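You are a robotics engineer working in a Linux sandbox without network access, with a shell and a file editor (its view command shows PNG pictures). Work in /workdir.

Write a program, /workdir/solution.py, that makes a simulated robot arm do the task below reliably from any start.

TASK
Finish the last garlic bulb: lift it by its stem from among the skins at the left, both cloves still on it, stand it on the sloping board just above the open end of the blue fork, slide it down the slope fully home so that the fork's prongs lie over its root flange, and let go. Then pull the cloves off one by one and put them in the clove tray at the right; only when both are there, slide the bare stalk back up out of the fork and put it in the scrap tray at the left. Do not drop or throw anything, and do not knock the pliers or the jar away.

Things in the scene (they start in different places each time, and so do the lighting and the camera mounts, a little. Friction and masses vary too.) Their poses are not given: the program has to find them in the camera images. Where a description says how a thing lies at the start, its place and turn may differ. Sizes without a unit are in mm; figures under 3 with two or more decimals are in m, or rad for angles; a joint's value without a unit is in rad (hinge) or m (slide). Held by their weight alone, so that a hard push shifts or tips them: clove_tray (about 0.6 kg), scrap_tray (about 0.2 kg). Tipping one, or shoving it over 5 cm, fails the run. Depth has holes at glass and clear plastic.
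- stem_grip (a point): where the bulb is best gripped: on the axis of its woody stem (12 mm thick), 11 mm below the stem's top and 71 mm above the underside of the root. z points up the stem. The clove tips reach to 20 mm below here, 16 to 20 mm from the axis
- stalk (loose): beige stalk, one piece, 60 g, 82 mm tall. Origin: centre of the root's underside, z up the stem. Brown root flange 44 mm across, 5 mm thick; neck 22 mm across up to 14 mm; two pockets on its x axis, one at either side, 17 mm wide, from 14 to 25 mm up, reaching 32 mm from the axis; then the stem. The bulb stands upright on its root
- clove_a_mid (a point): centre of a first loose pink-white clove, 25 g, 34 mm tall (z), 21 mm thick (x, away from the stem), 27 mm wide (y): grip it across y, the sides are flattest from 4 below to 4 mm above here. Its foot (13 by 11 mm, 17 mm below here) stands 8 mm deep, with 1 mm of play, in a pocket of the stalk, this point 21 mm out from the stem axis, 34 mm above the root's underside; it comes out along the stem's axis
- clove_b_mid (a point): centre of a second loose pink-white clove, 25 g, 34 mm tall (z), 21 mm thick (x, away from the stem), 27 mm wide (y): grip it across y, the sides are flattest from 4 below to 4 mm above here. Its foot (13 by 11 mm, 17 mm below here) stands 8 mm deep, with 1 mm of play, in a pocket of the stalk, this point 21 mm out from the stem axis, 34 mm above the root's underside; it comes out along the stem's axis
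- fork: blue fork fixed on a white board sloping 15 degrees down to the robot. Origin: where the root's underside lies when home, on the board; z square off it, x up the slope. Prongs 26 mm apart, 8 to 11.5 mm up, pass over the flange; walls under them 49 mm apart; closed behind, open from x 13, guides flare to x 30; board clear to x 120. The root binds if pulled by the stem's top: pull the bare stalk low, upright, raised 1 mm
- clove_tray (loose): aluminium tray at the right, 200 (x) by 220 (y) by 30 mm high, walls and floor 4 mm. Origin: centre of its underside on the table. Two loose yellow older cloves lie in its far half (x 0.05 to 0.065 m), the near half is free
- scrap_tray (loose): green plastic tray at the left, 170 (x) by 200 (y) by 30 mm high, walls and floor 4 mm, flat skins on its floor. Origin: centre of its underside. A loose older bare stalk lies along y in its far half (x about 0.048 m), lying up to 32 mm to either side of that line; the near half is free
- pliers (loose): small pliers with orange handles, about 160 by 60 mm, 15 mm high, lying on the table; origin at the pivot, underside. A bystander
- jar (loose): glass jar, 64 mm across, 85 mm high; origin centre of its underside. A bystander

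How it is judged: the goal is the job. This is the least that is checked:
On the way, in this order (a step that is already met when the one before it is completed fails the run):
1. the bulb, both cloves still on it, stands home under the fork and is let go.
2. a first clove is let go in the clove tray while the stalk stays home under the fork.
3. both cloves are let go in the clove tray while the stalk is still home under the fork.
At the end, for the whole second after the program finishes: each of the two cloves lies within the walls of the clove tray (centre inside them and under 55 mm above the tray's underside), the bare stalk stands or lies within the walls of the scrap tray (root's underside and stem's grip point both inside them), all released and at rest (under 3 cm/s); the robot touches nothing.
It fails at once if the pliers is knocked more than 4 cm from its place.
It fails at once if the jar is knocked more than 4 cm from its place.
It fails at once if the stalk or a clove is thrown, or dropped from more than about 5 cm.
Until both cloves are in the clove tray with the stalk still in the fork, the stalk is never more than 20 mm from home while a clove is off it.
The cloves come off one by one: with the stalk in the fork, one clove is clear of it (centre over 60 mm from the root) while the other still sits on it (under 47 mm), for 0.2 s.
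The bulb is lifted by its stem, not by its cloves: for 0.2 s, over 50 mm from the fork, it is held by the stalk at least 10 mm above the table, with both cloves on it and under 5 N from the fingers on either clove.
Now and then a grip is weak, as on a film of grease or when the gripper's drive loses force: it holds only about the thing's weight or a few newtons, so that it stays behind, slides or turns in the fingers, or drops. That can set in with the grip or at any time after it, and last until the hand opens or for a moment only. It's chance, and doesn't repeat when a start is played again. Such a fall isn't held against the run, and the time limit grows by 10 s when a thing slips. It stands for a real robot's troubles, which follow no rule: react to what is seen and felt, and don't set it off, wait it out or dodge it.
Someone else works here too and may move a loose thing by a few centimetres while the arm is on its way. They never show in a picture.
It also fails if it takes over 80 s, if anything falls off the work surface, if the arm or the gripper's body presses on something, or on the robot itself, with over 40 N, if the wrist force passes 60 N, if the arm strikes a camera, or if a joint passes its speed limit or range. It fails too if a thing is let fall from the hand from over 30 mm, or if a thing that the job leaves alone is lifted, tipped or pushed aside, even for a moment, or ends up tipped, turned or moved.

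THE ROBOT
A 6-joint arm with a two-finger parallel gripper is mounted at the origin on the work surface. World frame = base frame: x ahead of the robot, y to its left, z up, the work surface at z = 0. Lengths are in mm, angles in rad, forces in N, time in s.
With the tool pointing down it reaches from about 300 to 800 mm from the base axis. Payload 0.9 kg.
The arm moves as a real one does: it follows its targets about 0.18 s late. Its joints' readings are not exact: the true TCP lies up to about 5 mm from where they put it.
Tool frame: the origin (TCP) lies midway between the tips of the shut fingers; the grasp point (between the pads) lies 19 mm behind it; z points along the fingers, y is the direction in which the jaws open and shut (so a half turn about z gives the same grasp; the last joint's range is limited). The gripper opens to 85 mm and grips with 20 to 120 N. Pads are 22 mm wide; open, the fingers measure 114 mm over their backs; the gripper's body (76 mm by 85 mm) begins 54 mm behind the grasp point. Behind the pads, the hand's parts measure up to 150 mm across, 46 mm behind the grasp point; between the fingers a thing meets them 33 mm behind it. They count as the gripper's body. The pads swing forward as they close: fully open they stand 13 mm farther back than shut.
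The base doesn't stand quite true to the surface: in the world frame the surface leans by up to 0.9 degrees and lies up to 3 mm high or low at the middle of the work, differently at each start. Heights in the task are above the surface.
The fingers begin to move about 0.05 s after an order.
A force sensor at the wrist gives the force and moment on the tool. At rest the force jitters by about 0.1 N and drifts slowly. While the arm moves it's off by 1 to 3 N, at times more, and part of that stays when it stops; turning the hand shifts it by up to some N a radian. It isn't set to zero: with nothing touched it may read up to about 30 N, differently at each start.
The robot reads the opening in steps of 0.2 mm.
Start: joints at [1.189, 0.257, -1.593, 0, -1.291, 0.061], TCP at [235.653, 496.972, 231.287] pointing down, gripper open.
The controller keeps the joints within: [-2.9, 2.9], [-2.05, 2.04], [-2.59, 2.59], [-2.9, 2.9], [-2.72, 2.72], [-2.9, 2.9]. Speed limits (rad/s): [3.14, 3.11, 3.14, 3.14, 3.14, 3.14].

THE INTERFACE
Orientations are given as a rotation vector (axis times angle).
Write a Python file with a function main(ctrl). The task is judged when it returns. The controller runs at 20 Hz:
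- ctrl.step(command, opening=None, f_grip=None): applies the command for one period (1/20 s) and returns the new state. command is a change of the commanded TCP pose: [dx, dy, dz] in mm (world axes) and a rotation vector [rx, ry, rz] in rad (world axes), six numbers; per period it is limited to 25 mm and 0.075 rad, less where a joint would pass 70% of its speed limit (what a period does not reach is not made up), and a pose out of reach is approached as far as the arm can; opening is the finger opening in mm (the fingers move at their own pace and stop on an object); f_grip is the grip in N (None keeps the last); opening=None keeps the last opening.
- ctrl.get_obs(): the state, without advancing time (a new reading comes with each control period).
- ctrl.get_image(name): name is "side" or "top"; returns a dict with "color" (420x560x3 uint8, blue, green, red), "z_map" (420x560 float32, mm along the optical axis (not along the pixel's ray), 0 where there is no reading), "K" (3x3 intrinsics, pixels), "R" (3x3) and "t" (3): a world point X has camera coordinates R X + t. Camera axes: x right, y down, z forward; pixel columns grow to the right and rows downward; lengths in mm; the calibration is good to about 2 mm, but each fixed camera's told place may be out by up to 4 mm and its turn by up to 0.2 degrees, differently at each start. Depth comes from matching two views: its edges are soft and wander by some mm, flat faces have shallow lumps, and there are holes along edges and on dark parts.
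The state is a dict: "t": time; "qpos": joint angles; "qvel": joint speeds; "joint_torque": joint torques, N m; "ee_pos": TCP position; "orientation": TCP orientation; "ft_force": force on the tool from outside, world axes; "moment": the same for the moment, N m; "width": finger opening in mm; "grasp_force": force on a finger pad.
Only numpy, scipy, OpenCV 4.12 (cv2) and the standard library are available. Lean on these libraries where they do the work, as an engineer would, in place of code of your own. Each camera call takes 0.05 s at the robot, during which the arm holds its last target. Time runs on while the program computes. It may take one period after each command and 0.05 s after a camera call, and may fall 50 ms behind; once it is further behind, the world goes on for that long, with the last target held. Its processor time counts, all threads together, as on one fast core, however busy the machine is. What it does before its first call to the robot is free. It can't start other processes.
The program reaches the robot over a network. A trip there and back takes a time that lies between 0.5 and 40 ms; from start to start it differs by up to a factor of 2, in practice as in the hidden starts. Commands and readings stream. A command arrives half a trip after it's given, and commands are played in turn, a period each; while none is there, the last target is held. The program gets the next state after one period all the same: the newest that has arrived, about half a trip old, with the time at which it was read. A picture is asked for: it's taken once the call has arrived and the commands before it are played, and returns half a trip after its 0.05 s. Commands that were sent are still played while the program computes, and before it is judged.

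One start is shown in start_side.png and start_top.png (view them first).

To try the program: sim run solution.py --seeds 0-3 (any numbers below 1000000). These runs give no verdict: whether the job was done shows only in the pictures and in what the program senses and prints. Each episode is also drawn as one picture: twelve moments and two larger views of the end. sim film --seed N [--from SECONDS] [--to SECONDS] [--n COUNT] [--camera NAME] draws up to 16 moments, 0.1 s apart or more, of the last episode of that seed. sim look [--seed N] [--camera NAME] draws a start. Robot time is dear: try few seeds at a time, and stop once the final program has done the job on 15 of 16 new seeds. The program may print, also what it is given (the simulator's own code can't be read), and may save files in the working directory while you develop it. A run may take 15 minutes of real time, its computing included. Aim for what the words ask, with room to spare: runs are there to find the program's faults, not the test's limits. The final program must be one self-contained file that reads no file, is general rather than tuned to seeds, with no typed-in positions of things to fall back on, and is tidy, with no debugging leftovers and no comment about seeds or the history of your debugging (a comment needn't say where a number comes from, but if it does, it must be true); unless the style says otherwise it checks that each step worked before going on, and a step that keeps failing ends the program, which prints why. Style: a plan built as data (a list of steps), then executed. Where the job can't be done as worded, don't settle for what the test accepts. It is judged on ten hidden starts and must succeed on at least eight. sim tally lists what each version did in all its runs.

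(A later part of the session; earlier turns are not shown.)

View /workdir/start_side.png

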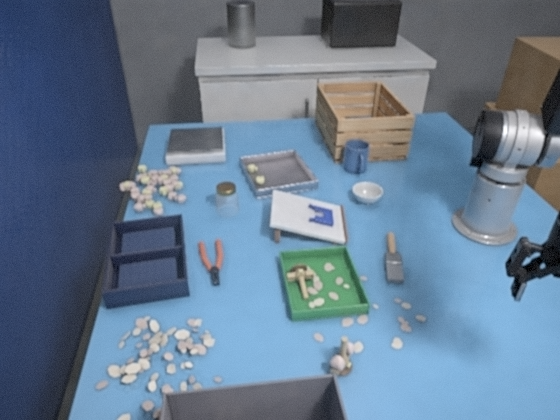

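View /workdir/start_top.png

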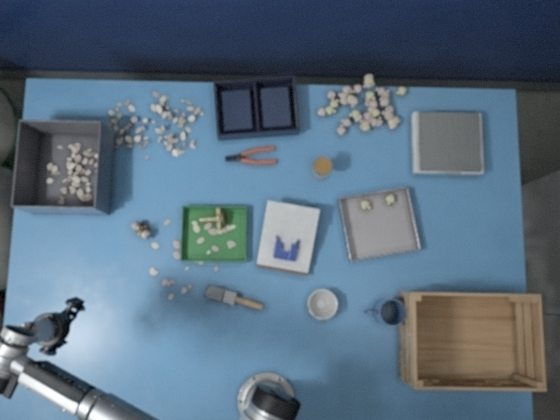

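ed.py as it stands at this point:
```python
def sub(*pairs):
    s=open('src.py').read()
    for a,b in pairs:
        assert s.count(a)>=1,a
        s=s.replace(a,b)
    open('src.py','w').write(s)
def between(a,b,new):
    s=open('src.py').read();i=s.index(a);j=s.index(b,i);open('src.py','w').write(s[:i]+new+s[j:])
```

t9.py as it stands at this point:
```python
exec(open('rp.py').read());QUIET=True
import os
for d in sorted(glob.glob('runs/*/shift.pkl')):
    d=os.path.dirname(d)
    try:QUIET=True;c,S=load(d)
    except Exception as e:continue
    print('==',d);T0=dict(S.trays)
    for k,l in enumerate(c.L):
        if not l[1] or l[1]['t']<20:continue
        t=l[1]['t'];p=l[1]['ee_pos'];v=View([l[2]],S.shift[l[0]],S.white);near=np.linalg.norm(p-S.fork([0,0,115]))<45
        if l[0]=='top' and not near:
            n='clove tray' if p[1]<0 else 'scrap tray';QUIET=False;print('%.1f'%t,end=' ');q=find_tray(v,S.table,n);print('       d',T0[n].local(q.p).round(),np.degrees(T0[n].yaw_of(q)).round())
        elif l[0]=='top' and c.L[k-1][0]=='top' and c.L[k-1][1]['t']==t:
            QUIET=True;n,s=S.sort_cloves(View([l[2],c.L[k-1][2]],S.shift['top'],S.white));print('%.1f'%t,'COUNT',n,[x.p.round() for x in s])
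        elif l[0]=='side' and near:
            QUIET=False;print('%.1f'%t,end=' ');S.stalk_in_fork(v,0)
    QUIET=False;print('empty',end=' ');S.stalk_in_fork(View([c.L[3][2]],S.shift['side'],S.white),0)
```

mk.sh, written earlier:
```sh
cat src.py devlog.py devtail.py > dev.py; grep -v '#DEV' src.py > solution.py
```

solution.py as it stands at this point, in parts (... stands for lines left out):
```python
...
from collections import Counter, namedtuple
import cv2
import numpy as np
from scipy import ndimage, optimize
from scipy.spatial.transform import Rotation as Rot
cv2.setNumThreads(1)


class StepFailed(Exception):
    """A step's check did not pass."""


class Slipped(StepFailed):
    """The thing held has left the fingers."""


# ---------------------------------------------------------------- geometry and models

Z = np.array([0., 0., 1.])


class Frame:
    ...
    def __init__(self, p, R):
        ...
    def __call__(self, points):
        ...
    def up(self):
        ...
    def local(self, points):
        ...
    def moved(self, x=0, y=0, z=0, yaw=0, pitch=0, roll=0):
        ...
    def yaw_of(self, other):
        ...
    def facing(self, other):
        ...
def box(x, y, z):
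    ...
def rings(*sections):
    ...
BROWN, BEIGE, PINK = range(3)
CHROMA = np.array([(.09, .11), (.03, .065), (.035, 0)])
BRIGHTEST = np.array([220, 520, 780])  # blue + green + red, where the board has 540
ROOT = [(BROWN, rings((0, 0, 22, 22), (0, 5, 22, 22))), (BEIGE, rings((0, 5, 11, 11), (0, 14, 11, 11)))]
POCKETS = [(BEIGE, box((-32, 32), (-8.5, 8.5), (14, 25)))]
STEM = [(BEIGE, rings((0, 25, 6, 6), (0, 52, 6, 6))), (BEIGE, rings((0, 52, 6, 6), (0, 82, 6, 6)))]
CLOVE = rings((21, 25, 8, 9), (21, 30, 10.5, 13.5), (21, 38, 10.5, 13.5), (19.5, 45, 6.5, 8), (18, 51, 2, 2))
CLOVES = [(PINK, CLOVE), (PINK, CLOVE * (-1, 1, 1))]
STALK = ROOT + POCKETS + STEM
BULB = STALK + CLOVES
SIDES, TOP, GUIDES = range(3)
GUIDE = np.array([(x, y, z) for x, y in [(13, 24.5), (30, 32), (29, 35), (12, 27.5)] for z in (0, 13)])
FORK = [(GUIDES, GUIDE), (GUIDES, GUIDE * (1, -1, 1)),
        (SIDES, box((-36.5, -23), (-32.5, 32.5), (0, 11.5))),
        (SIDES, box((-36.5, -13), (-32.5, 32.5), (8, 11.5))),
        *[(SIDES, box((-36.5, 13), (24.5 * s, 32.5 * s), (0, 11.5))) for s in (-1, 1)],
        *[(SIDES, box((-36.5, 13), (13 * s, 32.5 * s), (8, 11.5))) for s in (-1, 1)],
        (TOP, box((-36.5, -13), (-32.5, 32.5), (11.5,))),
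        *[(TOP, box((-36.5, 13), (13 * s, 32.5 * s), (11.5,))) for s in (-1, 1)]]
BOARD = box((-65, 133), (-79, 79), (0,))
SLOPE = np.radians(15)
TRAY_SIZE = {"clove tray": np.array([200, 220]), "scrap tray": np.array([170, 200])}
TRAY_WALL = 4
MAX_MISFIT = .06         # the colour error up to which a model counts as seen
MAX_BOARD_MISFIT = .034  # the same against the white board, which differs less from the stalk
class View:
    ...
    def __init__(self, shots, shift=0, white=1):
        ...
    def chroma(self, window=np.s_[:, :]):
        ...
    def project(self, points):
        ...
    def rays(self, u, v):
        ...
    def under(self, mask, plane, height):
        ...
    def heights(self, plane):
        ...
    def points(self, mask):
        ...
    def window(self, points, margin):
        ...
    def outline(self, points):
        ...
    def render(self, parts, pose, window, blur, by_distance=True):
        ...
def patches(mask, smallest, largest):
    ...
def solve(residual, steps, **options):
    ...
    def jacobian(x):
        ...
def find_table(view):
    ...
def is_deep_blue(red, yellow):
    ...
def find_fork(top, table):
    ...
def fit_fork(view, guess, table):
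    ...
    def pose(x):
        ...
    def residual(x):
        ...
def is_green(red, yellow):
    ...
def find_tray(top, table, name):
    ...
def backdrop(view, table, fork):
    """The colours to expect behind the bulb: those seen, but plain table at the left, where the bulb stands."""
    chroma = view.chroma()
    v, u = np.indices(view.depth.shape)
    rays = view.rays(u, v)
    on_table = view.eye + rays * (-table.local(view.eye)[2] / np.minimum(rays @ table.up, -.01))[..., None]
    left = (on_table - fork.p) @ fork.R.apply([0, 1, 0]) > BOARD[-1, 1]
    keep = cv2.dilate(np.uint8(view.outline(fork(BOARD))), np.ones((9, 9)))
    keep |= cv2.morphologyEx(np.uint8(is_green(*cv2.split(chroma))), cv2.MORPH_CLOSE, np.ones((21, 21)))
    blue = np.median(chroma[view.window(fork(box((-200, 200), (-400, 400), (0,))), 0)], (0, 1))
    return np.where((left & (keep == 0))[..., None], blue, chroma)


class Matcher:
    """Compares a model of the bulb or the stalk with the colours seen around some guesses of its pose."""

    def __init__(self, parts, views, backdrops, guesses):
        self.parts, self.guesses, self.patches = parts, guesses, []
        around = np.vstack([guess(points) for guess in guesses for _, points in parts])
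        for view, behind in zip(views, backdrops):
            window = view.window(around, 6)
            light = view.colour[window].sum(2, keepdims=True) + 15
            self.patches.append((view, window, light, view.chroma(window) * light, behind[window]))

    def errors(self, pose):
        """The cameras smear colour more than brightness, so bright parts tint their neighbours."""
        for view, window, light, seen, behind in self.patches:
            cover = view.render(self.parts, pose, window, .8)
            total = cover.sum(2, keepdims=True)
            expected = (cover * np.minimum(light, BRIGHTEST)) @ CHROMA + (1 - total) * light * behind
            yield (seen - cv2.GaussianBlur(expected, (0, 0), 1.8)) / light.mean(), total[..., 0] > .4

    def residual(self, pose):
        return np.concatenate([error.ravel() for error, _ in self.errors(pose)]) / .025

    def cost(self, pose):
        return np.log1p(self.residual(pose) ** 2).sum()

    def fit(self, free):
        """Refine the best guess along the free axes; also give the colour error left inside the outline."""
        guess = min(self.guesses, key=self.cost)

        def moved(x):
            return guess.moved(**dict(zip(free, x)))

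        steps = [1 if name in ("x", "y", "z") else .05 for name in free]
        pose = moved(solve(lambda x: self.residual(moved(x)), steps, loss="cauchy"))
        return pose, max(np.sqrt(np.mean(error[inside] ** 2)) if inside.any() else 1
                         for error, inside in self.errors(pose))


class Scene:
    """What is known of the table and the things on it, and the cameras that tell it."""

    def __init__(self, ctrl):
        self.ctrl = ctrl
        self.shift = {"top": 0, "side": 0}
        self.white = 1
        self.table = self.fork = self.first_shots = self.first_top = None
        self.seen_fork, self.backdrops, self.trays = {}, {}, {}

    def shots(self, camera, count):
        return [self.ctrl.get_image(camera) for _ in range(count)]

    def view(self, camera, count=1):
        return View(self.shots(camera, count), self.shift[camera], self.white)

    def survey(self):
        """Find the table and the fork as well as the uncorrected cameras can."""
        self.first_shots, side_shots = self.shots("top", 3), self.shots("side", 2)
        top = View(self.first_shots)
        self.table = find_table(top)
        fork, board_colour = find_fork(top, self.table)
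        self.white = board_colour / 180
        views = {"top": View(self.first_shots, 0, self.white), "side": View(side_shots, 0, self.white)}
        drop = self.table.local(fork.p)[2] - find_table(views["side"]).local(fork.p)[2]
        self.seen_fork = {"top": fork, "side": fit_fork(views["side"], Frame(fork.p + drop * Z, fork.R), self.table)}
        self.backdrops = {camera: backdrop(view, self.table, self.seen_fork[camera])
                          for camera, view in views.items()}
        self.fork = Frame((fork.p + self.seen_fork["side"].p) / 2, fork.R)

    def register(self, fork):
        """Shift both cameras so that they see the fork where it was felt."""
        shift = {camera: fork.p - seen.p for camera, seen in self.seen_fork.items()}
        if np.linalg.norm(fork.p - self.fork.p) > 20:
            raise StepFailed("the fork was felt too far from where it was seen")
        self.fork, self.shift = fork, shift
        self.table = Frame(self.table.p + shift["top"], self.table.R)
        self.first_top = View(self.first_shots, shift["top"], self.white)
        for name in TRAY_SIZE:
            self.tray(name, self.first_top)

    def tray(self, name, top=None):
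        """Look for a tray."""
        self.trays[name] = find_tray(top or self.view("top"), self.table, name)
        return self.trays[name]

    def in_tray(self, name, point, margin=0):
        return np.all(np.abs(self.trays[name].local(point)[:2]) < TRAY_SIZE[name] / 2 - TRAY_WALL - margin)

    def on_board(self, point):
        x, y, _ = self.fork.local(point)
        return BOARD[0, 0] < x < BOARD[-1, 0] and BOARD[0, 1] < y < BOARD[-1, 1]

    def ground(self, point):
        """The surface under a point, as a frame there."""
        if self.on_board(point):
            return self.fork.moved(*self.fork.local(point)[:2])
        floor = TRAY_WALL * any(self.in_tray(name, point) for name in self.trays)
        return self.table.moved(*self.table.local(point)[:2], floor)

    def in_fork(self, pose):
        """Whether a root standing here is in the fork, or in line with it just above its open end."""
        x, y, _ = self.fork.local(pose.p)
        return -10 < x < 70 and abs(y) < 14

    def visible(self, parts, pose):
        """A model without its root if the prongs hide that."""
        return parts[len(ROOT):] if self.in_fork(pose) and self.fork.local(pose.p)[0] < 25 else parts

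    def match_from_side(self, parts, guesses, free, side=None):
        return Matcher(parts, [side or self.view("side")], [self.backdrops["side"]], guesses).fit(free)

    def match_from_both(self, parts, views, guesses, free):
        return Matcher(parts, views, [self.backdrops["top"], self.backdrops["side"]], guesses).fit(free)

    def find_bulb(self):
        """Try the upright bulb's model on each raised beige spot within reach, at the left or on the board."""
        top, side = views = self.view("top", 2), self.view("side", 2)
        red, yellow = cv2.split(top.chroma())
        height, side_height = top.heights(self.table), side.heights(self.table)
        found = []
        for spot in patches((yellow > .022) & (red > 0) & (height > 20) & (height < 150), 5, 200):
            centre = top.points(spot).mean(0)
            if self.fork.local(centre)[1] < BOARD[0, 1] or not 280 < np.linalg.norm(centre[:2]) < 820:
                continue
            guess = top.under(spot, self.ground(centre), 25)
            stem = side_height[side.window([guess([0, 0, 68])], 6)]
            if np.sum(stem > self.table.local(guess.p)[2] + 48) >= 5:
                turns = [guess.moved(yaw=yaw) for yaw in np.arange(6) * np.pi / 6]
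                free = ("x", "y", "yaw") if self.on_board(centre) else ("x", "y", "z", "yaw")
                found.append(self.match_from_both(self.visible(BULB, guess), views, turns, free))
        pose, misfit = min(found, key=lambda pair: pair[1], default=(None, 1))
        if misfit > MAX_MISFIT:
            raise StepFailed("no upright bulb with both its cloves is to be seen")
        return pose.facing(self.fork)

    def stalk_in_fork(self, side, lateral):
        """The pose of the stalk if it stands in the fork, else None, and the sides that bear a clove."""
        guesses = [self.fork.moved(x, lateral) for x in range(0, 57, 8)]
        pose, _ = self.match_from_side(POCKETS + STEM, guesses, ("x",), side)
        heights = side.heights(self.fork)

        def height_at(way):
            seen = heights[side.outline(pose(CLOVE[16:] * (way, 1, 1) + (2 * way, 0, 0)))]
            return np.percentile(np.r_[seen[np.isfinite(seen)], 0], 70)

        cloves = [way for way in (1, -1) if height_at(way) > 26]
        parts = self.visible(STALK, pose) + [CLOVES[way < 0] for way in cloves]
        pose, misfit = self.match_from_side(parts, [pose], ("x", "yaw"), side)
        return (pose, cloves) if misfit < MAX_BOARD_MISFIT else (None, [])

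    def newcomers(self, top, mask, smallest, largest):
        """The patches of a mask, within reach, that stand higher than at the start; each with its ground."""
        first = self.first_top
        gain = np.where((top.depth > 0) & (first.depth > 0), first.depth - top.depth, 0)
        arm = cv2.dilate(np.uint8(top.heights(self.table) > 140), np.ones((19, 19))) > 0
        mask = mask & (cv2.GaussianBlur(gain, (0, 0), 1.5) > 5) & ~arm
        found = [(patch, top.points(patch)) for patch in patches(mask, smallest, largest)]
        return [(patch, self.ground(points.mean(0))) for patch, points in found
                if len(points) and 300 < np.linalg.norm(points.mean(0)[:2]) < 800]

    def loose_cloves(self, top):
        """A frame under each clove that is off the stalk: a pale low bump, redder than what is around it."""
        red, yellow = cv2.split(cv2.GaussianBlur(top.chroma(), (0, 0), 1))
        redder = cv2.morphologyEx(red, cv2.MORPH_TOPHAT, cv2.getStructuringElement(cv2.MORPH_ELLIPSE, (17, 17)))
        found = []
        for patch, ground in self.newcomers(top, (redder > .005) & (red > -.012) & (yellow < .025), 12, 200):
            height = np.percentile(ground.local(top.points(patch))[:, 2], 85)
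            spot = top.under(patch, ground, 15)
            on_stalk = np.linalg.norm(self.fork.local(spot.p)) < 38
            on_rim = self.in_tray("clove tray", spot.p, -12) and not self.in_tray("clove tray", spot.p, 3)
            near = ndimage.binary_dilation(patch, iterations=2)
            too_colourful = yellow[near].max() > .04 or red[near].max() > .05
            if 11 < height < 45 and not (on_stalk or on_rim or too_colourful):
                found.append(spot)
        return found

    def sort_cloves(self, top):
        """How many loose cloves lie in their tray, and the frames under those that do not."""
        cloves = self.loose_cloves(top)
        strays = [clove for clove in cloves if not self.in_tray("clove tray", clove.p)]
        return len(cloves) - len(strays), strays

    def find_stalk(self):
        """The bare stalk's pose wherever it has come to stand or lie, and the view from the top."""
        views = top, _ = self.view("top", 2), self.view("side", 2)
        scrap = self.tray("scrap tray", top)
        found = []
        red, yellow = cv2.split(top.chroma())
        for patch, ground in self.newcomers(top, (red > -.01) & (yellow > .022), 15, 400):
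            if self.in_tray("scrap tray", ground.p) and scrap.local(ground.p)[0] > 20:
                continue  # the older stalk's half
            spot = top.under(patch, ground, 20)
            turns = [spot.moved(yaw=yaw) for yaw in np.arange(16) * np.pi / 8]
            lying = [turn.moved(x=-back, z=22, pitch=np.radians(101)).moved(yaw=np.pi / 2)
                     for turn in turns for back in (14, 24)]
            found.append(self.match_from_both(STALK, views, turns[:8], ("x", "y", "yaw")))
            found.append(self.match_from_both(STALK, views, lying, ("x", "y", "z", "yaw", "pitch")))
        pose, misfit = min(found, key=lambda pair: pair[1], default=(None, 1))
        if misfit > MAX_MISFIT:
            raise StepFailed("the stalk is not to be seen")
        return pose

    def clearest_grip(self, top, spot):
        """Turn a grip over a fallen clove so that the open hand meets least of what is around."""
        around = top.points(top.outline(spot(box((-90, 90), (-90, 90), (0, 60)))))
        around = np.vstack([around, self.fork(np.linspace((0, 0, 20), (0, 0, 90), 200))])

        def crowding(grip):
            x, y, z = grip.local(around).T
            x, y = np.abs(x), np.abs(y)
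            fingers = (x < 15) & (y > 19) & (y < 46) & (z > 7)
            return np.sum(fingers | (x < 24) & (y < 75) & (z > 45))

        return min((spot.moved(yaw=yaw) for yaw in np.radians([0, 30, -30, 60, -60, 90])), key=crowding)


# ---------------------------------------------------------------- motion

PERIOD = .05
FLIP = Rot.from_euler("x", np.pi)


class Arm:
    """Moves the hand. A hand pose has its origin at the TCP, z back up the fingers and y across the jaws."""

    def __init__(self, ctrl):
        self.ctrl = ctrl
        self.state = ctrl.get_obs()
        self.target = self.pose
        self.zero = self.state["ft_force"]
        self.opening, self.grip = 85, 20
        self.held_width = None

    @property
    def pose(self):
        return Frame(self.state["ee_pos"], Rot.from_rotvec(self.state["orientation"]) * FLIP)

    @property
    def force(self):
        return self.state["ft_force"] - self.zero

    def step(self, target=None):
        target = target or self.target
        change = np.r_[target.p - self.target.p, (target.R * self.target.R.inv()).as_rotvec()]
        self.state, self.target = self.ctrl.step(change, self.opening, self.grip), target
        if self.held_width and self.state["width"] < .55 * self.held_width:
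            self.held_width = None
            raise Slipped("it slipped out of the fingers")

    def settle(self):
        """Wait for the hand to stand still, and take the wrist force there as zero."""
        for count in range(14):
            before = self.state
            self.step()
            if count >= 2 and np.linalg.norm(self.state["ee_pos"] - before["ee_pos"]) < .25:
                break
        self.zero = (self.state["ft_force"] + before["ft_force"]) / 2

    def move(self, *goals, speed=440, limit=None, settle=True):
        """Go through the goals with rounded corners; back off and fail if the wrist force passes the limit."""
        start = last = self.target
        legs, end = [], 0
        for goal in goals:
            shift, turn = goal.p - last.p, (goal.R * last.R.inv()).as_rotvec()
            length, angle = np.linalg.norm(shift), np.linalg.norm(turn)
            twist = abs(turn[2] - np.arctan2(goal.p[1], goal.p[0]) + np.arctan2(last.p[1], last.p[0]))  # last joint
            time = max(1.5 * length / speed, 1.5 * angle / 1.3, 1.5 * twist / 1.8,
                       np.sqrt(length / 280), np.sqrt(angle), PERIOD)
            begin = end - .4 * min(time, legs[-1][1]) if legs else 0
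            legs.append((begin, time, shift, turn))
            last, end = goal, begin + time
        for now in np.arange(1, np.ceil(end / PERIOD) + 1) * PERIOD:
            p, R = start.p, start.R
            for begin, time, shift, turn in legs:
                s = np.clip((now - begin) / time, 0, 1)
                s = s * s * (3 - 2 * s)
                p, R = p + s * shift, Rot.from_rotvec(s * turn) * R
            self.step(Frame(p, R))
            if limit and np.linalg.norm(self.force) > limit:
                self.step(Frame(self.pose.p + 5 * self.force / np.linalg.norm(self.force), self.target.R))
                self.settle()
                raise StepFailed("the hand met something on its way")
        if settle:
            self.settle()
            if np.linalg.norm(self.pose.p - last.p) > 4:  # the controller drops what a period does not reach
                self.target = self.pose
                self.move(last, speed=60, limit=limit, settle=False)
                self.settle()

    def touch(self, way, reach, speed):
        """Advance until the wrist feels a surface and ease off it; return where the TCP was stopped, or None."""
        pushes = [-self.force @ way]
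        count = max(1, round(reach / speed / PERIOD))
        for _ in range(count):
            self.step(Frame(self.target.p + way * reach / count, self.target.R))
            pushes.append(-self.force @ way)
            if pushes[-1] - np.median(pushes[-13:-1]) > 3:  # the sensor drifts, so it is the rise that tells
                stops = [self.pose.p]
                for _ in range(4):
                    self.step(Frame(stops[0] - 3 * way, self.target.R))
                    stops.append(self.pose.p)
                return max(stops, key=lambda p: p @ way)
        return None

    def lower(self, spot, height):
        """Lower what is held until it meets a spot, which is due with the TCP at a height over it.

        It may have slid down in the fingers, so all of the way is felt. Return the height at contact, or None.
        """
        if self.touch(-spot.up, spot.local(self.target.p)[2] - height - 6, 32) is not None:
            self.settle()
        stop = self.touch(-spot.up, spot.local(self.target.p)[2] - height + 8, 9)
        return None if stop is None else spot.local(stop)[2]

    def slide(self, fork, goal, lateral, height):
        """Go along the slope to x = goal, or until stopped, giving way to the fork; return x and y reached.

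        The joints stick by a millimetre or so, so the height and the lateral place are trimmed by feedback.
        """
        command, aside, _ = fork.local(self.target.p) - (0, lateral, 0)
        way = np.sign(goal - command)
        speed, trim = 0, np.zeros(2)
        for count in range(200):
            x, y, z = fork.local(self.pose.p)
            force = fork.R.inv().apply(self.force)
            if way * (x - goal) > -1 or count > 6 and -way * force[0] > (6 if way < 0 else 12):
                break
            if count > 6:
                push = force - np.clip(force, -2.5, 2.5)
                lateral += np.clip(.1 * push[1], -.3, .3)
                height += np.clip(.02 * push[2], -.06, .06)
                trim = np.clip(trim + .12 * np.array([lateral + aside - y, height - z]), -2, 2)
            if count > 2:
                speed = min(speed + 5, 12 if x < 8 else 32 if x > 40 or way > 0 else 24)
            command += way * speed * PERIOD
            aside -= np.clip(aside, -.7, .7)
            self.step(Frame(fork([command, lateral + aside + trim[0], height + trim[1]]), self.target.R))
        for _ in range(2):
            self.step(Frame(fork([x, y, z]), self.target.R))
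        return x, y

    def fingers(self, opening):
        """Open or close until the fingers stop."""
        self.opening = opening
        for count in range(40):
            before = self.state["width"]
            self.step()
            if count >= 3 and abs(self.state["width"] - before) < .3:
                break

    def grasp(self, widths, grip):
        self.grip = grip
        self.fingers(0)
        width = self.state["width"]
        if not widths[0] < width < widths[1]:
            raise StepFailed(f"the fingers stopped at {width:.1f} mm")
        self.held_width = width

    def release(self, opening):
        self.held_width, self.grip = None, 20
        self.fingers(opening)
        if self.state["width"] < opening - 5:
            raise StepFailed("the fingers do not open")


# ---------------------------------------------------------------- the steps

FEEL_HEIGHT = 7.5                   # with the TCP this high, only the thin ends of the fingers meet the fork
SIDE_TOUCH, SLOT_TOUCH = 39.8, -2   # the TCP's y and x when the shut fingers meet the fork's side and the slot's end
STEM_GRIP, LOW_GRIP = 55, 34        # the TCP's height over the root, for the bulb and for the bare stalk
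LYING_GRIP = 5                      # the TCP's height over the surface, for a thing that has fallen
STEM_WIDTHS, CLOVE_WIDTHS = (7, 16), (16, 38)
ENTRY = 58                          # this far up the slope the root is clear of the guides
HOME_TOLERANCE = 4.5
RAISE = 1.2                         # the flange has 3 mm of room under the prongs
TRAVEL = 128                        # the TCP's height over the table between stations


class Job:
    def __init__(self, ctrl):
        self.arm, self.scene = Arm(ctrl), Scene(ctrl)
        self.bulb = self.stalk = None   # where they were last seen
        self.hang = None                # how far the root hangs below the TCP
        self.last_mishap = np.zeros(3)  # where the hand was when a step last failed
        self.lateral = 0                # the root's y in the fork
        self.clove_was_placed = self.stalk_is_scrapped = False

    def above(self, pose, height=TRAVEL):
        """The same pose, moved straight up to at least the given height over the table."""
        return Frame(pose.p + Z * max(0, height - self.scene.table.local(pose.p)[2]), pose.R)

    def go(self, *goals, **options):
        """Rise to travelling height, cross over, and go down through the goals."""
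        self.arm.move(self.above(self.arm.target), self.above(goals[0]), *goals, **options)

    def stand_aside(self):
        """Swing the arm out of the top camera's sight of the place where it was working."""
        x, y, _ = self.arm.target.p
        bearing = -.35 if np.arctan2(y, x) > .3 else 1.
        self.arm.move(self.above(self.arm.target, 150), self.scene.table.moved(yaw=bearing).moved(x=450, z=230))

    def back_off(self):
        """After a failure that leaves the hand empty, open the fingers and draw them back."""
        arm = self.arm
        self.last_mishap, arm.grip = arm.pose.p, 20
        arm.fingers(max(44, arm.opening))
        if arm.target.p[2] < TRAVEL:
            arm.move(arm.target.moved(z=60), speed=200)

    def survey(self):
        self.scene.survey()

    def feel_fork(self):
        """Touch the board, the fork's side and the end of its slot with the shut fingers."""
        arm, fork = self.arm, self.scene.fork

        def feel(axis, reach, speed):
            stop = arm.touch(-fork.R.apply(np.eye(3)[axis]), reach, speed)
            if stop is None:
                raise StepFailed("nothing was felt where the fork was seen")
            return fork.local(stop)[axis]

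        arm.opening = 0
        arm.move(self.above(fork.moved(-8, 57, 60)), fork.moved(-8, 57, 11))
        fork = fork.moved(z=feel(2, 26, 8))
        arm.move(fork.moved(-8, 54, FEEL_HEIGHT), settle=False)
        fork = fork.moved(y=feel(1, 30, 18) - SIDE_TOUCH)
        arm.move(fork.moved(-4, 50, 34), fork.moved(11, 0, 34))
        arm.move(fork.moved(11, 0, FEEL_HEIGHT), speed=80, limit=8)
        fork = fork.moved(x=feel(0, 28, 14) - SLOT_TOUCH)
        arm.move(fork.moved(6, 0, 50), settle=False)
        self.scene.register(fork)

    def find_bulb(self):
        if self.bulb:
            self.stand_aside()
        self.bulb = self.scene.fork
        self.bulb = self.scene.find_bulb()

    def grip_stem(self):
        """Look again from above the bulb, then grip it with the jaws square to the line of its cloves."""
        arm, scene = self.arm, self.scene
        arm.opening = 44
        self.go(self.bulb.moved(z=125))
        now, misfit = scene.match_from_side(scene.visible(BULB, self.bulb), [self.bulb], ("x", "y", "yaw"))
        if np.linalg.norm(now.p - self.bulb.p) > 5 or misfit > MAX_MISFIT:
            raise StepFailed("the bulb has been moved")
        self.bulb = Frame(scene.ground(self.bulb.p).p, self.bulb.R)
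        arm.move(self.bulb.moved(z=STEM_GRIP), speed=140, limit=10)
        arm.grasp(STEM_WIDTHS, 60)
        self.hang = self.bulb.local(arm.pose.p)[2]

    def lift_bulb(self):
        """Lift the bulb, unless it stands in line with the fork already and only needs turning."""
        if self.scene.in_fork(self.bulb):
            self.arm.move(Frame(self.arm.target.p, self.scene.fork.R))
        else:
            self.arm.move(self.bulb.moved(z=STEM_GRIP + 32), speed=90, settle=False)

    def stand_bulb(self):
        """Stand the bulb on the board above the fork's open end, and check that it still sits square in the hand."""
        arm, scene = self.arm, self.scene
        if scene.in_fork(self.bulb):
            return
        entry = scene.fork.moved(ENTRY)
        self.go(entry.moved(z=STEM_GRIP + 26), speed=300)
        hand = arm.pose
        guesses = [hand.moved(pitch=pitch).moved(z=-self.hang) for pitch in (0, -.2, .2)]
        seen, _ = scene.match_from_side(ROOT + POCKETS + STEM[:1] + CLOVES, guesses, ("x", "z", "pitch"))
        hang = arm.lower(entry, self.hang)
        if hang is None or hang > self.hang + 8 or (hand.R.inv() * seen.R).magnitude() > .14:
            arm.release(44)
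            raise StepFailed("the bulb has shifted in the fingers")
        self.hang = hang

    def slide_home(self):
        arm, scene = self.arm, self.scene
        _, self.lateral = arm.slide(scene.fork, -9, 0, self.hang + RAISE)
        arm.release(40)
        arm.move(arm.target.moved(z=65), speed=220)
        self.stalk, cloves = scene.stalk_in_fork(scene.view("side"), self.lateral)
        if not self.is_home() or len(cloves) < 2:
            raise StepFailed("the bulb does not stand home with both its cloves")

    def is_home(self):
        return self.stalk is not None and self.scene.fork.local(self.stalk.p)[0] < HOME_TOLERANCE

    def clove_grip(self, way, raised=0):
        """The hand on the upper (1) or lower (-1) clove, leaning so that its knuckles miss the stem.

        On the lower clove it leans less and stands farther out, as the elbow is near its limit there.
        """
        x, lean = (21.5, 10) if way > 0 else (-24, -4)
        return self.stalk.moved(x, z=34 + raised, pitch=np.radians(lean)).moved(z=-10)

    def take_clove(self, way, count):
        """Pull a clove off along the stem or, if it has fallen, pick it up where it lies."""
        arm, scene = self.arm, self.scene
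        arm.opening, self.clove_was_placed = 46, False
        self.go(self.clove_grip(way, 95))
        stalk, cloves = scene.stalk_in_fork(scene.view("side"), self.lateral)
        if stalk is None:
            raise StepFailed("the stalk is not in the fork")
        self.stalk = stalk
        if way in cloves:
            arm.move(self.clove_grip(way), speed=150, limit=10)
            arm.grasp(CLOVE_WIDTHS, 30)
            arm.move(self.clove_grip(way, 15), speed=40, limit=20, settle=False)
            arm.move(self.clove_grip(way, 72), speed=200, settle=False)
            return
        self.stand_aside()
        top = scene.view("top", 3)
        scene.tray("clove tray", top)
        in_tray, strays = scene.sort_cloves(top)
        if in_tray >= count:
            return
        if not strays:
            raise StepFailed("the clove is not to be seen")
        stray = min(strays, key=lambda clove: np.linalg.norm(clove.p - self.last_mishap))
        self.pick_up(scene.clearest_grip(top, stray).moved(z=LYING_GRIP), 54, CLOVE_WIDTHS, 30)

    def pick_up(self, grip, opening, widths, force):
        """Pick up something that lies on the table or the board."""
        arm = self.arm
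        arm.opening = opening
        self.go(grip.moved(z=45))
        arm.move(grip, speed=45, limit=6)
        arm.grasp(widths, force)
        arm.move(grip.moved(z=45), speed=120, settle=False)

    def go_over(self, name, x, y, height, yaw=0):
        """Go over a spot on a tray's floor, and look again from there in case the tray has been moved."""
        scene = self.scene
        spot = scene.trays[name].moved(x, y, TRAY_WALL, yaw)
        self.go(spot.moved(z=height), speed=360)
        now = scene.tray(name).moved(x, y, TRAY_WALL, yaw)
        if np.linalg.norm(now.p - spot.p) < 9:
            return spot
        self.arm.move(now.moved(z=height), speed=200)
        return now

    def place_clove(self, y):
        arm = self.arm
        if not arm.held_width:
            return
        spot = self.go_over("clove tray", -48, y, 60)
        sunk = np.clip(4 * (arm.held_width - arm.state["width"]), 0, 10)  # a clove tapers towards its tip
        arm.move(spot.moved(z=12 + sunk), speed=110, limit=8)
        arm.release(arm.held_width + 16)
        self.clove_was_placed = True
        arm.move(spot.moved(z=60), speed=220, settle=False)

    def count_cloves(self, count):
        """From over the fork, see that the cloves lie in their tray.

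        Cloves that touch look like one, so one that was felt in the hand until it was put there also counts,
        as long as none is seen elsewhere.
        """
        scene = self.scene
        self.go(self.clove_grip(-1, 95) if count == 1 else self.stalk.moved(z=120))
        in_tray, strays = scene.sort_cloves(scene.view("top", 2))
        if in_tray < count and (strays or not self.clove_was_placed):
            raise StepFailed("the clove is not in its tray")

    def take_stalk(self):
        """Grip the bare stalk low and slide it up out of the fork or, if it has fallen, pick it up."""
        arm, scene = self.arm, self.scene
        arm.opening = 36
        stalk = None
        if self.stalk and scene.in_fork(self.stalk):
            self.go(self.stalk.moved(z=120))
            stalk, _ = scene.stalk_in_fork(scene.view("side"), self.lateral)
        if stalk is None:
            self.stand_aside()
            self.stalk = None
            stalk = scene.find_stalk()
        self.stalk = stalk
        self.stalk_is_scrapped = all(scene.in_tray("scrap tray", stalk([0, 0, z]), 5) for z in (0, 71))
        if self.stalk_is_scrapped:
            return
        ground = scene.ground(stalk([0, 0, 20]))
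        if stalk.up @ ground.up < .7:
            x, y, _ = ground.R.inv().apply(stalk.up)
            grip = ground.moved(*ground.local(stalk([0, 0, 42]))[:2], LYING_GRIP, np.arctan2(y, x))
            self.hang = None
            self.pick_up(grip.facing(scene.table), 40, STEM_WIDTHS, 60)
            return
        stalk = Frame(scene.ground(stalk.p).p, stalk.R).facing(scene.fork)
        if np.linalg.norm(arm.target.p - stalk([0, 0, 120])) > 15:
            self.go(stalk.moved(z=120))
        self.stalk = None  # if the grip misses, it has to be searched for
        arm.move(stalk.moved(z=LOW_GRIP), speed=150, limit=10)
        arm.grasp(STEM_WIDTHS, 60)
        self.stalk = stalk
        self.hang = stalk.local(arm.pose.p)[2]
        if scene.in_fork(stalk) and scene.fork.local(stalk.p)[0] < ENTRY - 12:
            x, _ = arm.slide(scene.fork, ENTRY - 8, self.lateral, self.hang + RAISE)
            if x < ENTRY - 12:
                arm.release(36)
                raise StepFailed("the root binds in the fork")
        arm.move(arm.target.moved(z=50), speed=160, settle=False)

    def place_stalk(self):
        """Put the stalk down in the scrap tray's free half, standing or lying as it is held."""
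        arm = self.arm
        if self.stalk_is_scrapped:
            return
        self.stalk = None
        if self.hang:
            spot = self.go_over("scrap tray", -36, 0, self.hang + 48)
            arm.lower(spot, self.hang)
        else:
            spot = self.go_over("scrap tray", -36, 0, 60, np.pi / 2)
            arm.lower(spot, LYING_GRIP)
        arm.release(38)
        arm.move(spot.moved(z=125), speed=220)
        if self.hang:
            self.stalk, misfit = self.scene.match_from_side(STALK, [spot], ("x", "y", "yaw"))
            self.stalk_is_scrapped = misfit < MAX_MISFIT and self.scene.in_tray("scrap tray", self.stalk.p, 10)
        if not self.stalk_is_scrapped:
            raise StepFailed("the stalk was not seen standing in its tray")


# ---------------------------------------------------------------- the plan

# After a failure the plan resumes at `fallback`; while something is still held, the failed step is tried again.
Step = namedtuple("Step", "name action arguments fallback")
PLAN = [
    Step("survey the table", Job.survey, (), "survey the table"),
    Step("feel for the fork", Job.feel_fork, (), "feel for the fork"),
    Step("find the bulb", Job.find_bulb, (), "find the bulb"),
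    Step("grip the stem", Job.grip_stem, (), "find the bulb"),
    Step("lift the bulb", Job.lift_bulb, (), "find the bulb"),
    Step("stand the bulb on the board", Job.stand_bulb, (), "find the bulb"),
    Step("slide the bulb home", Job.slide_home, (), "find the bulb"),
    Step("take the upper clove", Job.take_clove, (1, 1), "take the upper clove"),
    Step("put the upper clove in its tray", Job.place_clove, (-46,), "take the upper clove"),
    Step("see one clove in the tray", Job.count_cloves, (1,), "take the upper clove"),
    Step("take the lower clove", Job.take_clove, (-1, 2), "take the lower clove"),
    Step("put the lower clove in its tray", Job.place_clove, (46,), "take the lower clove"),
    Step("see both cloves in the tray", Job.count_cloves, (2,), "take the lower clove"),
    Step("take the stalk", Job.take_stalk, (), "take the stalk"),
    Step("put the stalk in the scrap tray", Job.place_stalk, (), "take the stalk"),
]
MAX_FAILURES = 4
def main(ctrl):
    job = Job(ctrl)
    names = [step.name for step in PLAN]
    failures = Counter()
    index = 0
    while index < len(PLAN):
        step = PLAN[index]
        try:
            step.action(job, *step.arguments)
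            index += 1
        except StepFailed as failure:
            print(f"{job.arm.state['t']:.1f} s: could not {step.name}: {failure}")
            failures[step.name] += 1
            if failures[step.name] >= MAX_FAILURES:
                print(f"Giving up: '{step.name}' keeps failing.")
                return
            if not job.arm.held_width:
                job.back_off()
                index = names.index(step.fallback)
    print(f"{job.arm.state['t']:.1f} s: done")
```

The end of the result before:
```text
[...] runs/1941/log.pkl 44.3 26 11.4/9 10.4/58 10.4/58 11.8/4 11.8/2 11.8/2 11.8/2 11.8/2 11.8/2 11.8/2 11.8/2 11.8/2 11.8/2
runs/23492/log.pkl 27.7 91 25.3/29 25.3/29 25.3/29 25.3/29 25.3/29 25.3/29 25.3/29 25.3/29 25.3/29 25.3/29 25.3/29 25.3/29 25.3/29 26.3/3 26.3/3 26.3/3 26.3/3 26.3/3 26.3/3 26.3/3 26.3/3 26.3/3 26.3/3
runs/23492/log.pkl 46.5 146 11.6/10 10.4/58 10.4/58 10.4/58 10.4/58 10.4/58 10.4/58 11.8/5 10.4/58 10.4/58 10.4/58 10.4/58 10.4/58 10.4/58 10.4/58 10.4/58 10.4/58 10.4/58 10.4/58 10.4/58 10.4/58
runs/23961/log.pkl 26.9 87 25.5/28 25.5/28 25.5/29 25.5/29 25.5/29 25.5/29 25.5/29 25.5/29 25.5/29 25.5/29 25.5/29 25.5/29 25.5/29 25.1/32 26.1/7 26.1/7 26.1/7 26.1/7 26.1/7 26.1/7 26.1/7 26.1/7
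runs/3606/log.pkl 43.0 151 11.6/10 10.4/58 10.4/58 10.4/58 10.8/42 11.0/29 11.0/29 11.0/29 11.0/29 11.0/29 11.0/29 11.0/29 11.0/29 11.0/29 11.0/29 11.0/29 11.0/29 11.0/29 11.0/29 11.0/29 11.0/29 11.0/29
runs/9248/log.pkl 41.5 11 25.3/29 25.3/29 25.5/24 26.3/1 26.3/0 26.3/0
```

```bash
cd /workdir; python3 - <<'E'
from ed import *
sub(('''class Slipped(StepFailed):
    """The thing held has left the fingers."""
''','''class WeakGrip(StepFailed):
    """The pads have lost much of their force on the thing held."""
'''),
('raise Slipped("it','raise StepFailed("it'),
('''    def step(self, target=None):''','''    @property
    def grip_is_weak(self):
        return self.state["grasp_force"] < .55 * self.grip

    def step(self, target=None):'''),
("self.ctrl.step(change, self.opening, self.grip), target\n","self.ctrl.step(change, self.opening, self.grip), target\n        if self.held_width and self.grip_is_weak: WEAK(self)  #DEV\n"),
('''limit=None, settle=True):
        """Go through the goals with rounded corners; back off and fail if the wrist force passes the limit."""''',
'''limit=None, wary=0, settle=True):
        """Go through the goals with rounded corners.

        Fail if the wrist force passes `limit`, or if the grip weakens within the distance `wary` of the start.
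        """'''),
('''            if limit and np.linalg''','''            if np.linalg.norm(self.pose.p - start.p) < wary and self.grip_is_weak:
                self.step(Frame(self.pose.p, self.target.R))
                raise WeakGrip("the grip has weakened")
            if limit and np.linalg'''),
("- height + 8, 9)","- height + 7, 9)"),
("        if self.touch(-spot.up, spot.local(self.target.p)[2] - height - 6, 32) is not None:\n",
 "        gap = spot.local(self.target.p)[2] - height\n        if gap > 8 and self.touch(-spot.up, gap - 6, 32) is not None:\n"),
("Return the height at contact, or None.","Return the TCP's height at the end."),
("return None if stop is None else spot.local(stop)[2]","return spot.local(self.pose.p if stop is None else stop)[2]"),
("            arm.move(self.clove_grip(way, 15), speed=40, limit=20, settle=False)\n",
'''            try:
                arm.move(self.clove_grip(way, 15), speed=40, limit=20, wary=4, settle=False)
            except StepFailed:
                arm.release(46)  # its foot is still in the pocket
                raise
'''),
('''            if x < ENTRY - 12:
                arm.release(36)
                raise StepFailed("the root binds in the fork")
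''','''            if x < ENTRY - 12 or arm.grip_is_weak:
                arm.slide(scene.fork, 0, self.lateral, self.hang + RAISE)
                arm.release(36)
                raise StepFailed("the root binds in the fork, or the grip has weakened")
'''),
('''        self.hang = None                # how far the root hangs below the TCP
''','''        self.hang = None                # how far the root hangs below the TCP
        self.lead = 0                   # how far the TCP is up the slope from the root
'''),
('''    def find_bulb(self):
        """Try the upright bulb's model on each raised beige spot within reach, at the left or on the board."""
        top, side = views = self.view("top", 2), self.view("side", 2)
''','''    def find_bulb(self, views):
        """Try the upright bulb's model on each raised beige spot within reach, at the left or on the board."""
        top, side = views
'''),
('''        if self.bulb:
            self.stand_aside()
        self.bulb = self.scene.fork
        self.bulb = self.scene.find_bulb()
''','''        """Use the pictures from the start the first time, and new ones after that."""
        scene = self.scene
        views, self.bulb_was_sought = (self.look_around() if self.bulb_was_sought else scene.first), True
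        self.bulb = scene.find_bulb(views)
'''),
("self.clove_was_placed = self.stalk_is_scrapped = False","self.bulb_was_sought = self.clove_was_placed = self.stalk_is_scrapped = False"),
('''    def stand_aside(self):
        """Swing the arm out of the top camera's sight of the place where it was working."""''','''    def look_around(self):
        """Swing the arm away from the place where it was working, and return the views from top and side."""'''),
(".moved(x=450, z=230))\n",".moved(x=450, z=230))\n        return self.scene.view(\"top\", 2), self.scene.view(\"side\", 2)\n"),
('''        self.stand_aside()
        top = scene.view("top", 3)
''','''        top, _ = self.look_around()
'''),
('''            self.stand_aside()
            self.stalk = None
            stalk = scene.find_stalk()
''','''            self.stalk = None
            stalk = scene.find_stalk(self.look_around())
'''),
('''    def find_stalk(self):
        """The bare stalk's pose wherever it has come to stand or lie, and the view from the top."""
        views = top, _ = self.view("top", 2), self.view("side", 2)
''','''    def find_stalk(self, views):
        """The bare stalk's pose, wherever it has come to stand or lie."""
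        top, _ = views
'''),
('''        self.first_shots, side_shots = self.shots("top", 3), self.shots("side", 2)
        top = View(self.first_shots)
''','''        self.first_shots = {"top": self.shots("top", 3), "side": self.shots("side", 2)}
        top = View(self.first_shots["top"])
'''),
('''{"top": View(self.first_shots, 0, self.white), "side": View(side_shots, 0, self.white)}''','{camera: View(shots, 0, self.white) for camera, shots in self.first_shots.items()}'),
('''self.first_top = View(self.first_shots, shift["top"], self.white)''','self.first = [View(shots, shift[camera], self.white) for camera, shots in self.first_shots.items()]'),
("self.tray(name, self.first_top)","self.tray(name, self.first[0])"),("first = self.first_top","first = self.first[0]"),("self.first_top = None","self.first = None"),
("        mask = mask & (cv2.GaussianBlur(gain, (0, 0), 1.5) > 5) & ~arm\n",
 "        recoloured = np.linalg.norm(cv2.GaussianBlur(top.chroma() - first.chroma(), (0, 0), 1), axis=2) > change\n        mask = mask & recoloured & (cv2.GaussianBlur(gain, (0, 0), 1.5) > 5) & ~arm\n"),
("top, mask, smallest, largest):\n        \"\"\"The patches of a mask, within reach, that stand higher than at the start; each with its ground.","top, mask, change, smallest, largest):\n        \"\"\"The patches of a mask, within reach, that have risen and changed colour; each with its ground."),
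("(yellow < .025), 12, 200)","(yellow < .025), .004, 12, 200)"),("(yellow > .022), 15, 400)","(yellow > .022), .025, 20, 400)"),
("if len(points) and 300 < np.linalg.norm(points.mean(0)[:2]) < 800]","if len(points) and 300 < np.linalg.norm(points.mean(0)[:2]) < 800 and np.median(points[:, 2]) < 100]"),
("                continue  # the older stalk's half\n","                continue  # the older stalk's half\n            if self.fork.local(ground.p)[1] < 2 * BOARD[0, 1]:\n                continue  # too far to the right to have fallen there\n"),
('''        self.stalk_is_scrapped = all(scene.in_tray("scrap tray", stalk([0, 0, z]), 5) for z in (0, 71))
''','''        self.stalk_is_scrapped = scene.in_scrap_tray(stalk)
'''),
('''    def on_board(self''','''    def in_scrap_tray(self, stalk):
        return all(self.in_tray("scrap tray", stalk([0, 0, z]), 4) for z in (0, 71))

    def on_board(self'''),
("f\"{job.arm.state['t']:.1f} s: could not","f\"{job.arm.state['t']:.1f} s: could not"),
('''Job.lift_bulb, (), "find the bulb")''','''Job.lift_bulb, (), "grip the stem")'''),
)
between("    def lift_bulb","    def is_home",'''    def lift_bulb(self):
        """Lift the bulb, unless it stands in the fork already; if the grip weakens, put it straight back."""
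        arm = self.arm
        self.lead = 0
        if self.scene.in_fork(self.bulb):
            arm.move(Frame(arm.target.p, self.scene.fork.R))
            return
        try:
            arm.move(self.bulb.moved(z=STEM_GRIP + 34), speed=70, wary=40, settle=False)
        except WeakGrip:
            arm.move(self.bulb.moved(z=STEM_GRIP), speed=40, limit=10)
            arm.release(44)
            raise

    def stand_bulb(self):
        """Stand the bulb on the board above the fork's open end, allowing for how it has shifted in the fingers.

        It is not let go there, for it could run down the slope by itself and shed a clove.
        """
        arm, scene = self.arm, self.scene
        if scene.in_fork(self.bulb):
            return
        entry = scene.fork.moved(ENTRY)
        self.go(entry.moved(z=STEM_GRIP + 26), speed=300)
        hand = arm.pose
        guesses = [hand.moved(pitch=pitch).moved(z=-self.hang) for pitch in (0, -.2, .2)]
        seen, _ = scene.match_from_side(ROOT + POCKETS + STEM[:1] + CLOVES, guesses, ("x", "z", "pitch"))
        pitch = np.clip((hand.R.inv() * seen.R).as_rotvec()[1], -.25, .25)
        log("held", hand.local(seen.p), np.degrees(pitch), _)  #DEV
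        if abs(pitch) > .1 and not arm.grip_is_weak:
            arm.move(arm.target.moved(pitch=-pitch))
        self.lead = np.clip(seen.local(hand.p)[0], -8, 8)
        self.hang = arm.lower(entry, self.hang)

    def slide_home(self):
        """Slide the bulb down until the fork stops it, let go, and see that it stands home."""
        arm, scene = self.arm, self.scene
        x, self.lateral = arm.slide(scene.fork, min(self.lead, 0) - 8, 0, self.hang + RAISE)
        if x - self.lead > 12:
            arm.slide(scene.fork, ENTRY - 8, self.lateral, self.hang + RAISE)
            arm.grip = 25  # looser, so that it can right itself
            self.hang = arm.lower(scene.fork, self.hang)
            raise StepFailed("the root jams short of home")
        arm.release(40)
        arm.move(Frame(arm.target.p + 65 * scene.fork.up, arm.target.R), speed=220)
        self.stalk, cloves = scene.stalk_in_fork(scene.view("side"), self.lateral)
        if self.stalk is None or scene.fork.local(self.stalk.p)[0] > HOME_TOLERANCE:
            raise StepFailed("the bulb does not stand home")
        if len(cloves) < 2:
            print("A clove seems to have come off by itself; it will be looked for.")

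''')
between("    def is_home","    def clove_grip","")
between("        if self.hang:\n            self.stalk, misfit","\n\n# ---------------------------------------------------------------- the plan",'''
    def check_stalk(self):
        """See that the stalk stands where it was put or, failing that, that it lies inside the tray."""
        scene = self.scene
        if not self.stalk_is_scrapped:
            stalk, misfit = scene.match_from_side(STALK, [self.arm.target.moved(z=-125)], ("x", "y", "yaw"))
            log("final", self.arm.target.local(stalk.p), misfit)  #DEV
            if not self.hang or misfit > MAX_MISFIT:
                stalk = scene.find_stalk(self.look_around())
            if not scene.in_scrap_tray(stalk):
                raise StepFailed("the stalk is not inside its tray")
''')
sub(('''Job.place_stalk, (), "take the stalk"),
''','''Job.place_stalk, (), "take the stalk"),
    Step("see the stalk in its tray", Job.check_stalk, (), "take the stalk"),
'''))
E
cat >> devlog.py <<'E'
_w=[-9]
def WEAK(a):
    if a.state['t']-_w[0]>1:log("WEAK",a.state['width'],a.state['grasp_force'],a.grip);_w[0]=a.state['t']
E
sed -i 's/log("touch"/0 and log("touch"/' src.py
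sh mk.sh; python3 t9.py | grep COUNT | xargs; sim run dev.py --seeds 7,8,10,13,14,16 2>&1 | grep -v "^    [0-9.]* \(release\|grasp\|fork\|.* tray \[\)"
```

```text
46.6 COUNT 1 [] 55.8 COUNT 2 [] 33.4 COUNT 1 [] 42.0 COUNT 2 [] 33.6 COUNT 1 [] 42.2 COUNT 2 [] 35.3 COUNT 1 [] 44.5 COUNT 2 [] 33.8 COUNT 1 [] 43.2 COUNT 2 [] 34.0 COUNT 1 [] 43.0 COUNT 2 [] 35.4 COUNT 1 [] 44.0 COUNT 2 [] 32.4 COUNT 1 [] 41.1 COUNT 2 [] 44.1 COUNT 1 [] 53.1 COUNT 2 [] 32.1 COUNT 1 [] 41.0 COUNT 2 [] 35.5 COUNT 1 [] 44.6 COUNT 2 [] 39.2 COUNT 1 [] 47.9 COUNT 2 []
seed 7: ran (57.92 s, 0.72 s of it while the program computed)
  peaks (forces smoothed over 0.04 s; joint_speed as a share of its limit): {'wrist_N': 19.6, 'joint_speed': 0.49}
  printed:
    10.6 calib [-1.5  1.8 -0.8] [-4.6 -2.6 -4.9] [-3.7 -0.3 -1.9]
    10.6 cand [482.6 179.4   1.5] [-1.   0.6  0.9] 139.0 0.024
    12.6 relook [ 2.1 -1.2 -0. ] -7.2 0.021
    14.3 WEAK 11.0 20.5 60
    15.0 s: could not lift the bulb: the grip has weakened
    16.6 relook [ 2.  -1.7  0. ] -5.9 0.021
    20.6 held [  2.8  -0.  -56. ] -1.1 0.019
    22.4 lowered -0.079
    25.8 slide 67 -4.7 0.026 0.6 [ 6.3 -0.9  0.7]
    27.0 stalk [ 0.5  0.  -0. ] 6.9 0.017 [36.  36.8]
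    27.9 stalk [ 0.5  0.  -0. ] 7.7 0.017 [37.1 38.9]
    36.5 pink 93 [ 590.9 -291.1    0.2] 22.4 False False
    37.0 stalk [ 0.6  0.  -0. ] 5.6 0.016 [20.8 38.7]
    45.4 pink 80 [ 589.7 -289.5    0.2] 20.0 False False
    45.4 pink 97 [ 567.  -206.1    1. ] 27.7 False False
    45.4 pink 13 [481.4 -31.8  -1.8] 21.6 False False
    45.9 stalk [0.8 0.  0. ] 9.2 0.016 [22.5  9.9]
    50.1 slide 48 50.2 0.034 0.021 [-0.1 -0.1 -0.9]
    55.2 lowered -0.7
    56.5 final [  -3.     0.3 -125. ] 0.019
    56.5 s: done
    runs/15018
seed 8: ran (55.93 s, 0.73 s of it while the program computed)
  peaks (forces smoothed over 0.04 s; joint_speed as a share of its limit): {'wrist_N': 20.39, 'joint_speed': 0.33}
  printed:
    11.4 calib [-3.5  0.9 -4. ] [-2.9 -3.2 -9.7] [-4.8 -1.3 -5.8]
    11.4 cand [401.6 261.7   3.6] [0.5 1.2 6.7] 33.1 0.03
    13.5 relook [-1.1 -0.2 -0. ] -0.7 0.031
    18.2 held [ -4.1   0.  -57.9] 1.1 0.03
    20.1 lowered -1.1
    23.2 slide 59 0.3 -0.04 0.7 [ 6.2 -1.5  1.7]
    24.4 stalk [ 0.   -0.04 -0.  ] 0.0 0.024 [34.8 34.8]
    25.5 stalk [ 0.   -0.04 -0.  ] 0.0 0.024 [34.9 34.9]
    34.4 pink 91 [ 477.1 -414.6    1.4] 26.3 False False
    34.9 stalk [-0.2 -0.  -0. ] -3.2 0.024 [ 9.5 35.4]
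    43.2 pink 83 [ 477.9 -414.9    1.4] 25.4 False False
    43.2 pink 95 [ 468.2 -325.9    1.3] 22.5 False False
    43.7 stalk [-0.069 -0.04  -0.   ] 0.066 0.026 [20.6 15.6]
    47.9 slide 50 49.5 -0.034 0.008 [-0.2 -0.1 -0.8]
    53.3 lowered -0.1
    54.6 final [  -0.4   -1.6 -125. ] 0.024
    54.6 s: done
    runs/43107
seed 10: ran (56.15 s, 0.72 s of it while the program computed)
  peaks (forces smoothed over 0.04 s; joint_speed as a share of its limit): {'wrist_N': 27.63, 'joint_speed': 0.55}
  printed:
    10.5 calib [-2.8  0.5 -3. ] [-2.7 -2.7 -0.1] [-3.2 -0.4 -0.8]
    10.5 cand [475.3 191.7  -0.5] [-2.8 -2.1 -2.5] 123.1 0.032
    13.1 relook [ 0. -1. -0.] 0.7 0.03
    17.7 held [  0.   -0.  -55.9] 0.032 0.023
    19.4 lowered 0.9
    22.9 slide 69 -6.0 -0.3 0.6 [6.5 1.4 1.7]
    24.2 stalk [-1.1 -0.3  0. ] 15.3 0.018 [38.5 40.1]
    25.1 stalk [-1.  -0.3 -0. ] 15.2 0.018 [39.4 42. ]
    34.1 pink 73 [ 453.5 -388.3    1.5] 18.9 False False
    34.6 stalk [-2.3 -0.3  0. ] 13.6 0.017 [20.4 39.5]
    43.0 pink 69 [ 455.2 -388.6    1.5] 20.3 False False
    43.0 pink 63 [ 443.9 -299.1    2.4] 26.3 False False
    43.4 stalk [-2.3 -0.3 -0. ] 15.1 0.017 [23.2  4.2]
    47.8 slide 54 49.4 -0.3 0.007 [-0.4 -0.1 -0.5]
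    53.5 lowered -1.9
    54.8 final [  -0.9    2.  -125. ] 0.012
    54.8 s: done
    runs/40184
seed 13: ran (55.14 s, 0.7 s of it while the program computed)
  peaks (forces smoothed over 0.04 s; joint_speed as a share of its limit): {'wrist_N': 25.92, 'joint_speed': 0.54}
  printed:
    10.8 calib [-6.  -0.2 -1.8] [-1.1  2.8 -2. ] [-4.   1.1 -0.9]
    10.8 cand [501.7 195.1   1.4] [-2.1 -1.8  1.5] 141.4 0.021
    13.1 relook [ 0.5 -0.2 -0. ] 0.3 0.012
    17.8 held [  2.2  -0.  -55.7] -0.2 0.01
    19.6 lowered 0.6
    23.1 slide 68 -5.6 -0.2 0.6 [6.  0.4 0.6]
    24.4 stalk [ 0.6 -0.2  0. ] 3.7 0.007 [36.5 37.1]
    25.3 stalk [ 0.5 -0.2 -0. ] 4.9 0.007 [35.4 38.9]
    33.7 pink 91 [ 414.3 -393.3    2.5] 27.3 False False
    34.2 stalk [ 0.3 -0.2 -0. ] 1.7 0.008 [17.7 39.7]
    42.2 pink 86 [ 414.8 -393.8    2.5] 25.7 False False
    42.2 pink 87 [ 406.  -300.6    2.8] 18.8 False False
    42.6 stalk [ 0.6 -0.2 -0. ] 5.2 0.009 [12.3 24.2]
    46.8 slide 49 49.3 -0.2 0.003 [-0.5  0.2 -0.4]
    52.5 lowered -1.9
    53.8 final [  -1.5    2.9 -125. ] 0.007
    53.8 s: done
    runs/5998
seed 14: ran (53.28 s, 0.64 s of it while the program computed)
  peaks (forces smoothed over 0.04 s; joint_speed as a share of its limit): {'wrist_N': 25.82, 'joint_speed': 0.32}
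  printed:
    11.0 calib [-0.2 -3.1  0.4] [-6.5 -5.5 -6.2] [-4.  -4.3 -1.9]
    11.0 cand [439.5 151.8  -0.7] [0.8 2.2 3.4] 31.3 0.02
    12.9 relook [-0.8  0.2  0. ] 0.6 0.019
    17.1 held [ -5.    0.  -53.8] -2.2 0.011
    18.9 lowered -0.2
    21.8 slide 55 3.4 -0.012 0.8 [6.5 0.  0.1]
    23.0 stalk [ 0.5 -0.   0. ] -9.6 0.008 [33.7 30.3]
    24.0 stalk [ 0.6 -0.  -0. ] -10.3 0.008 [32.5 34.8]
    32.4 pink 102 [ 479.1 -315.7    3.6] 19.5 False False
    32.9 stalk [ 0.4 -0.   0. ] -10.7 0.009 [ 4.1 34.5]
    40.9 pink 96 [ 479.3 -226.7    3. ] 24.1 False False
    40.9 pink 97 [ 479.8 -315.3    3.6] 20.5 False False
    41.4 stalk [-0.2 -0.   0. ] -8.8 0.009 [3.5 7.9]
    45.6 slide 50 49.1 0.9 0.001 [-0.4  0.  -0.5]
    50.6 lowered -0.7
    51.9 final [  -2.2   -1.3 -125. ] 0.02
    51.9 s: done
    runs/32829
seed 16: ran (55.47 s, 0.72 s of it while the program computed)
  peaks (forces smoothed over 0.04 s; joint_speed as a share of its limit): {'wrist_N': 18.27, 'joint_speed': 0.38}
  printed:
    10.7 calib [-0.8  3.6 -2.2] [-7.4  0.6 -7.2] [-5.3  1.8 -3.4]
    10.7 cand [538.3 214.4   0.3] [-0.4  1.5  2.3] -1.0 0.02
    12.6 relook [0. 0. 0.] 0.0 0.02
    16.4 held [ -2.5  -0.  -57.6] 1.6 0.02
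    18.3 lowered -0.6
    21.6 slide 64 -2.6 0.1 0.7 [ 6.2 -1.8  0.3]
    22.8 stalk [-0.7  0.1 -0. ] 8.7 0.014 [34.7 36.8]
    24.0 stalk [-0.5  0.1  0. ] 3.3 0.014 [33.1 33. ]
    33.8 pink 56 [ 442.8 -413.8    7.4] 24.3 False False
    34.2 stalk [-0.9  0.1  0. ] 7.7 0.016 [17.5 33.2]
    43.1 pink 56 [ 442.8 -413.8    7.4] 24.1 False False
    43.1 pink 61 [ 427.  -322.3    6.7] 20.1 False False
    43.6 stalk [-0.5  0.1  0. ] 10.4 0.017 [15.8 11.7]
    47.8 slide 51 49.6 0.1 0.005 [-0.3 -0.1 -0.9]
    52.8 lowered 0.1
    54.1 final [  -1.7   -3.  -125. ] 0.015
    54.1 s: done
    runs/7117
seed 7 drawn, picture: /workdir/pics/film_56_7.png
seed 8 drawn, picture: /workdir/pics/film_56_8.png
seed 10 drawn, picture: /workdir/pics/film_56_10.png
seed 13 drawn, picture: /workdir/pics/film_56_13.png
seed 14 drawn, picture: /workdir/pics/film_56_14.png
seed 16 drawn, picture: /workdir/pics/film_56_16.png
6 run
```

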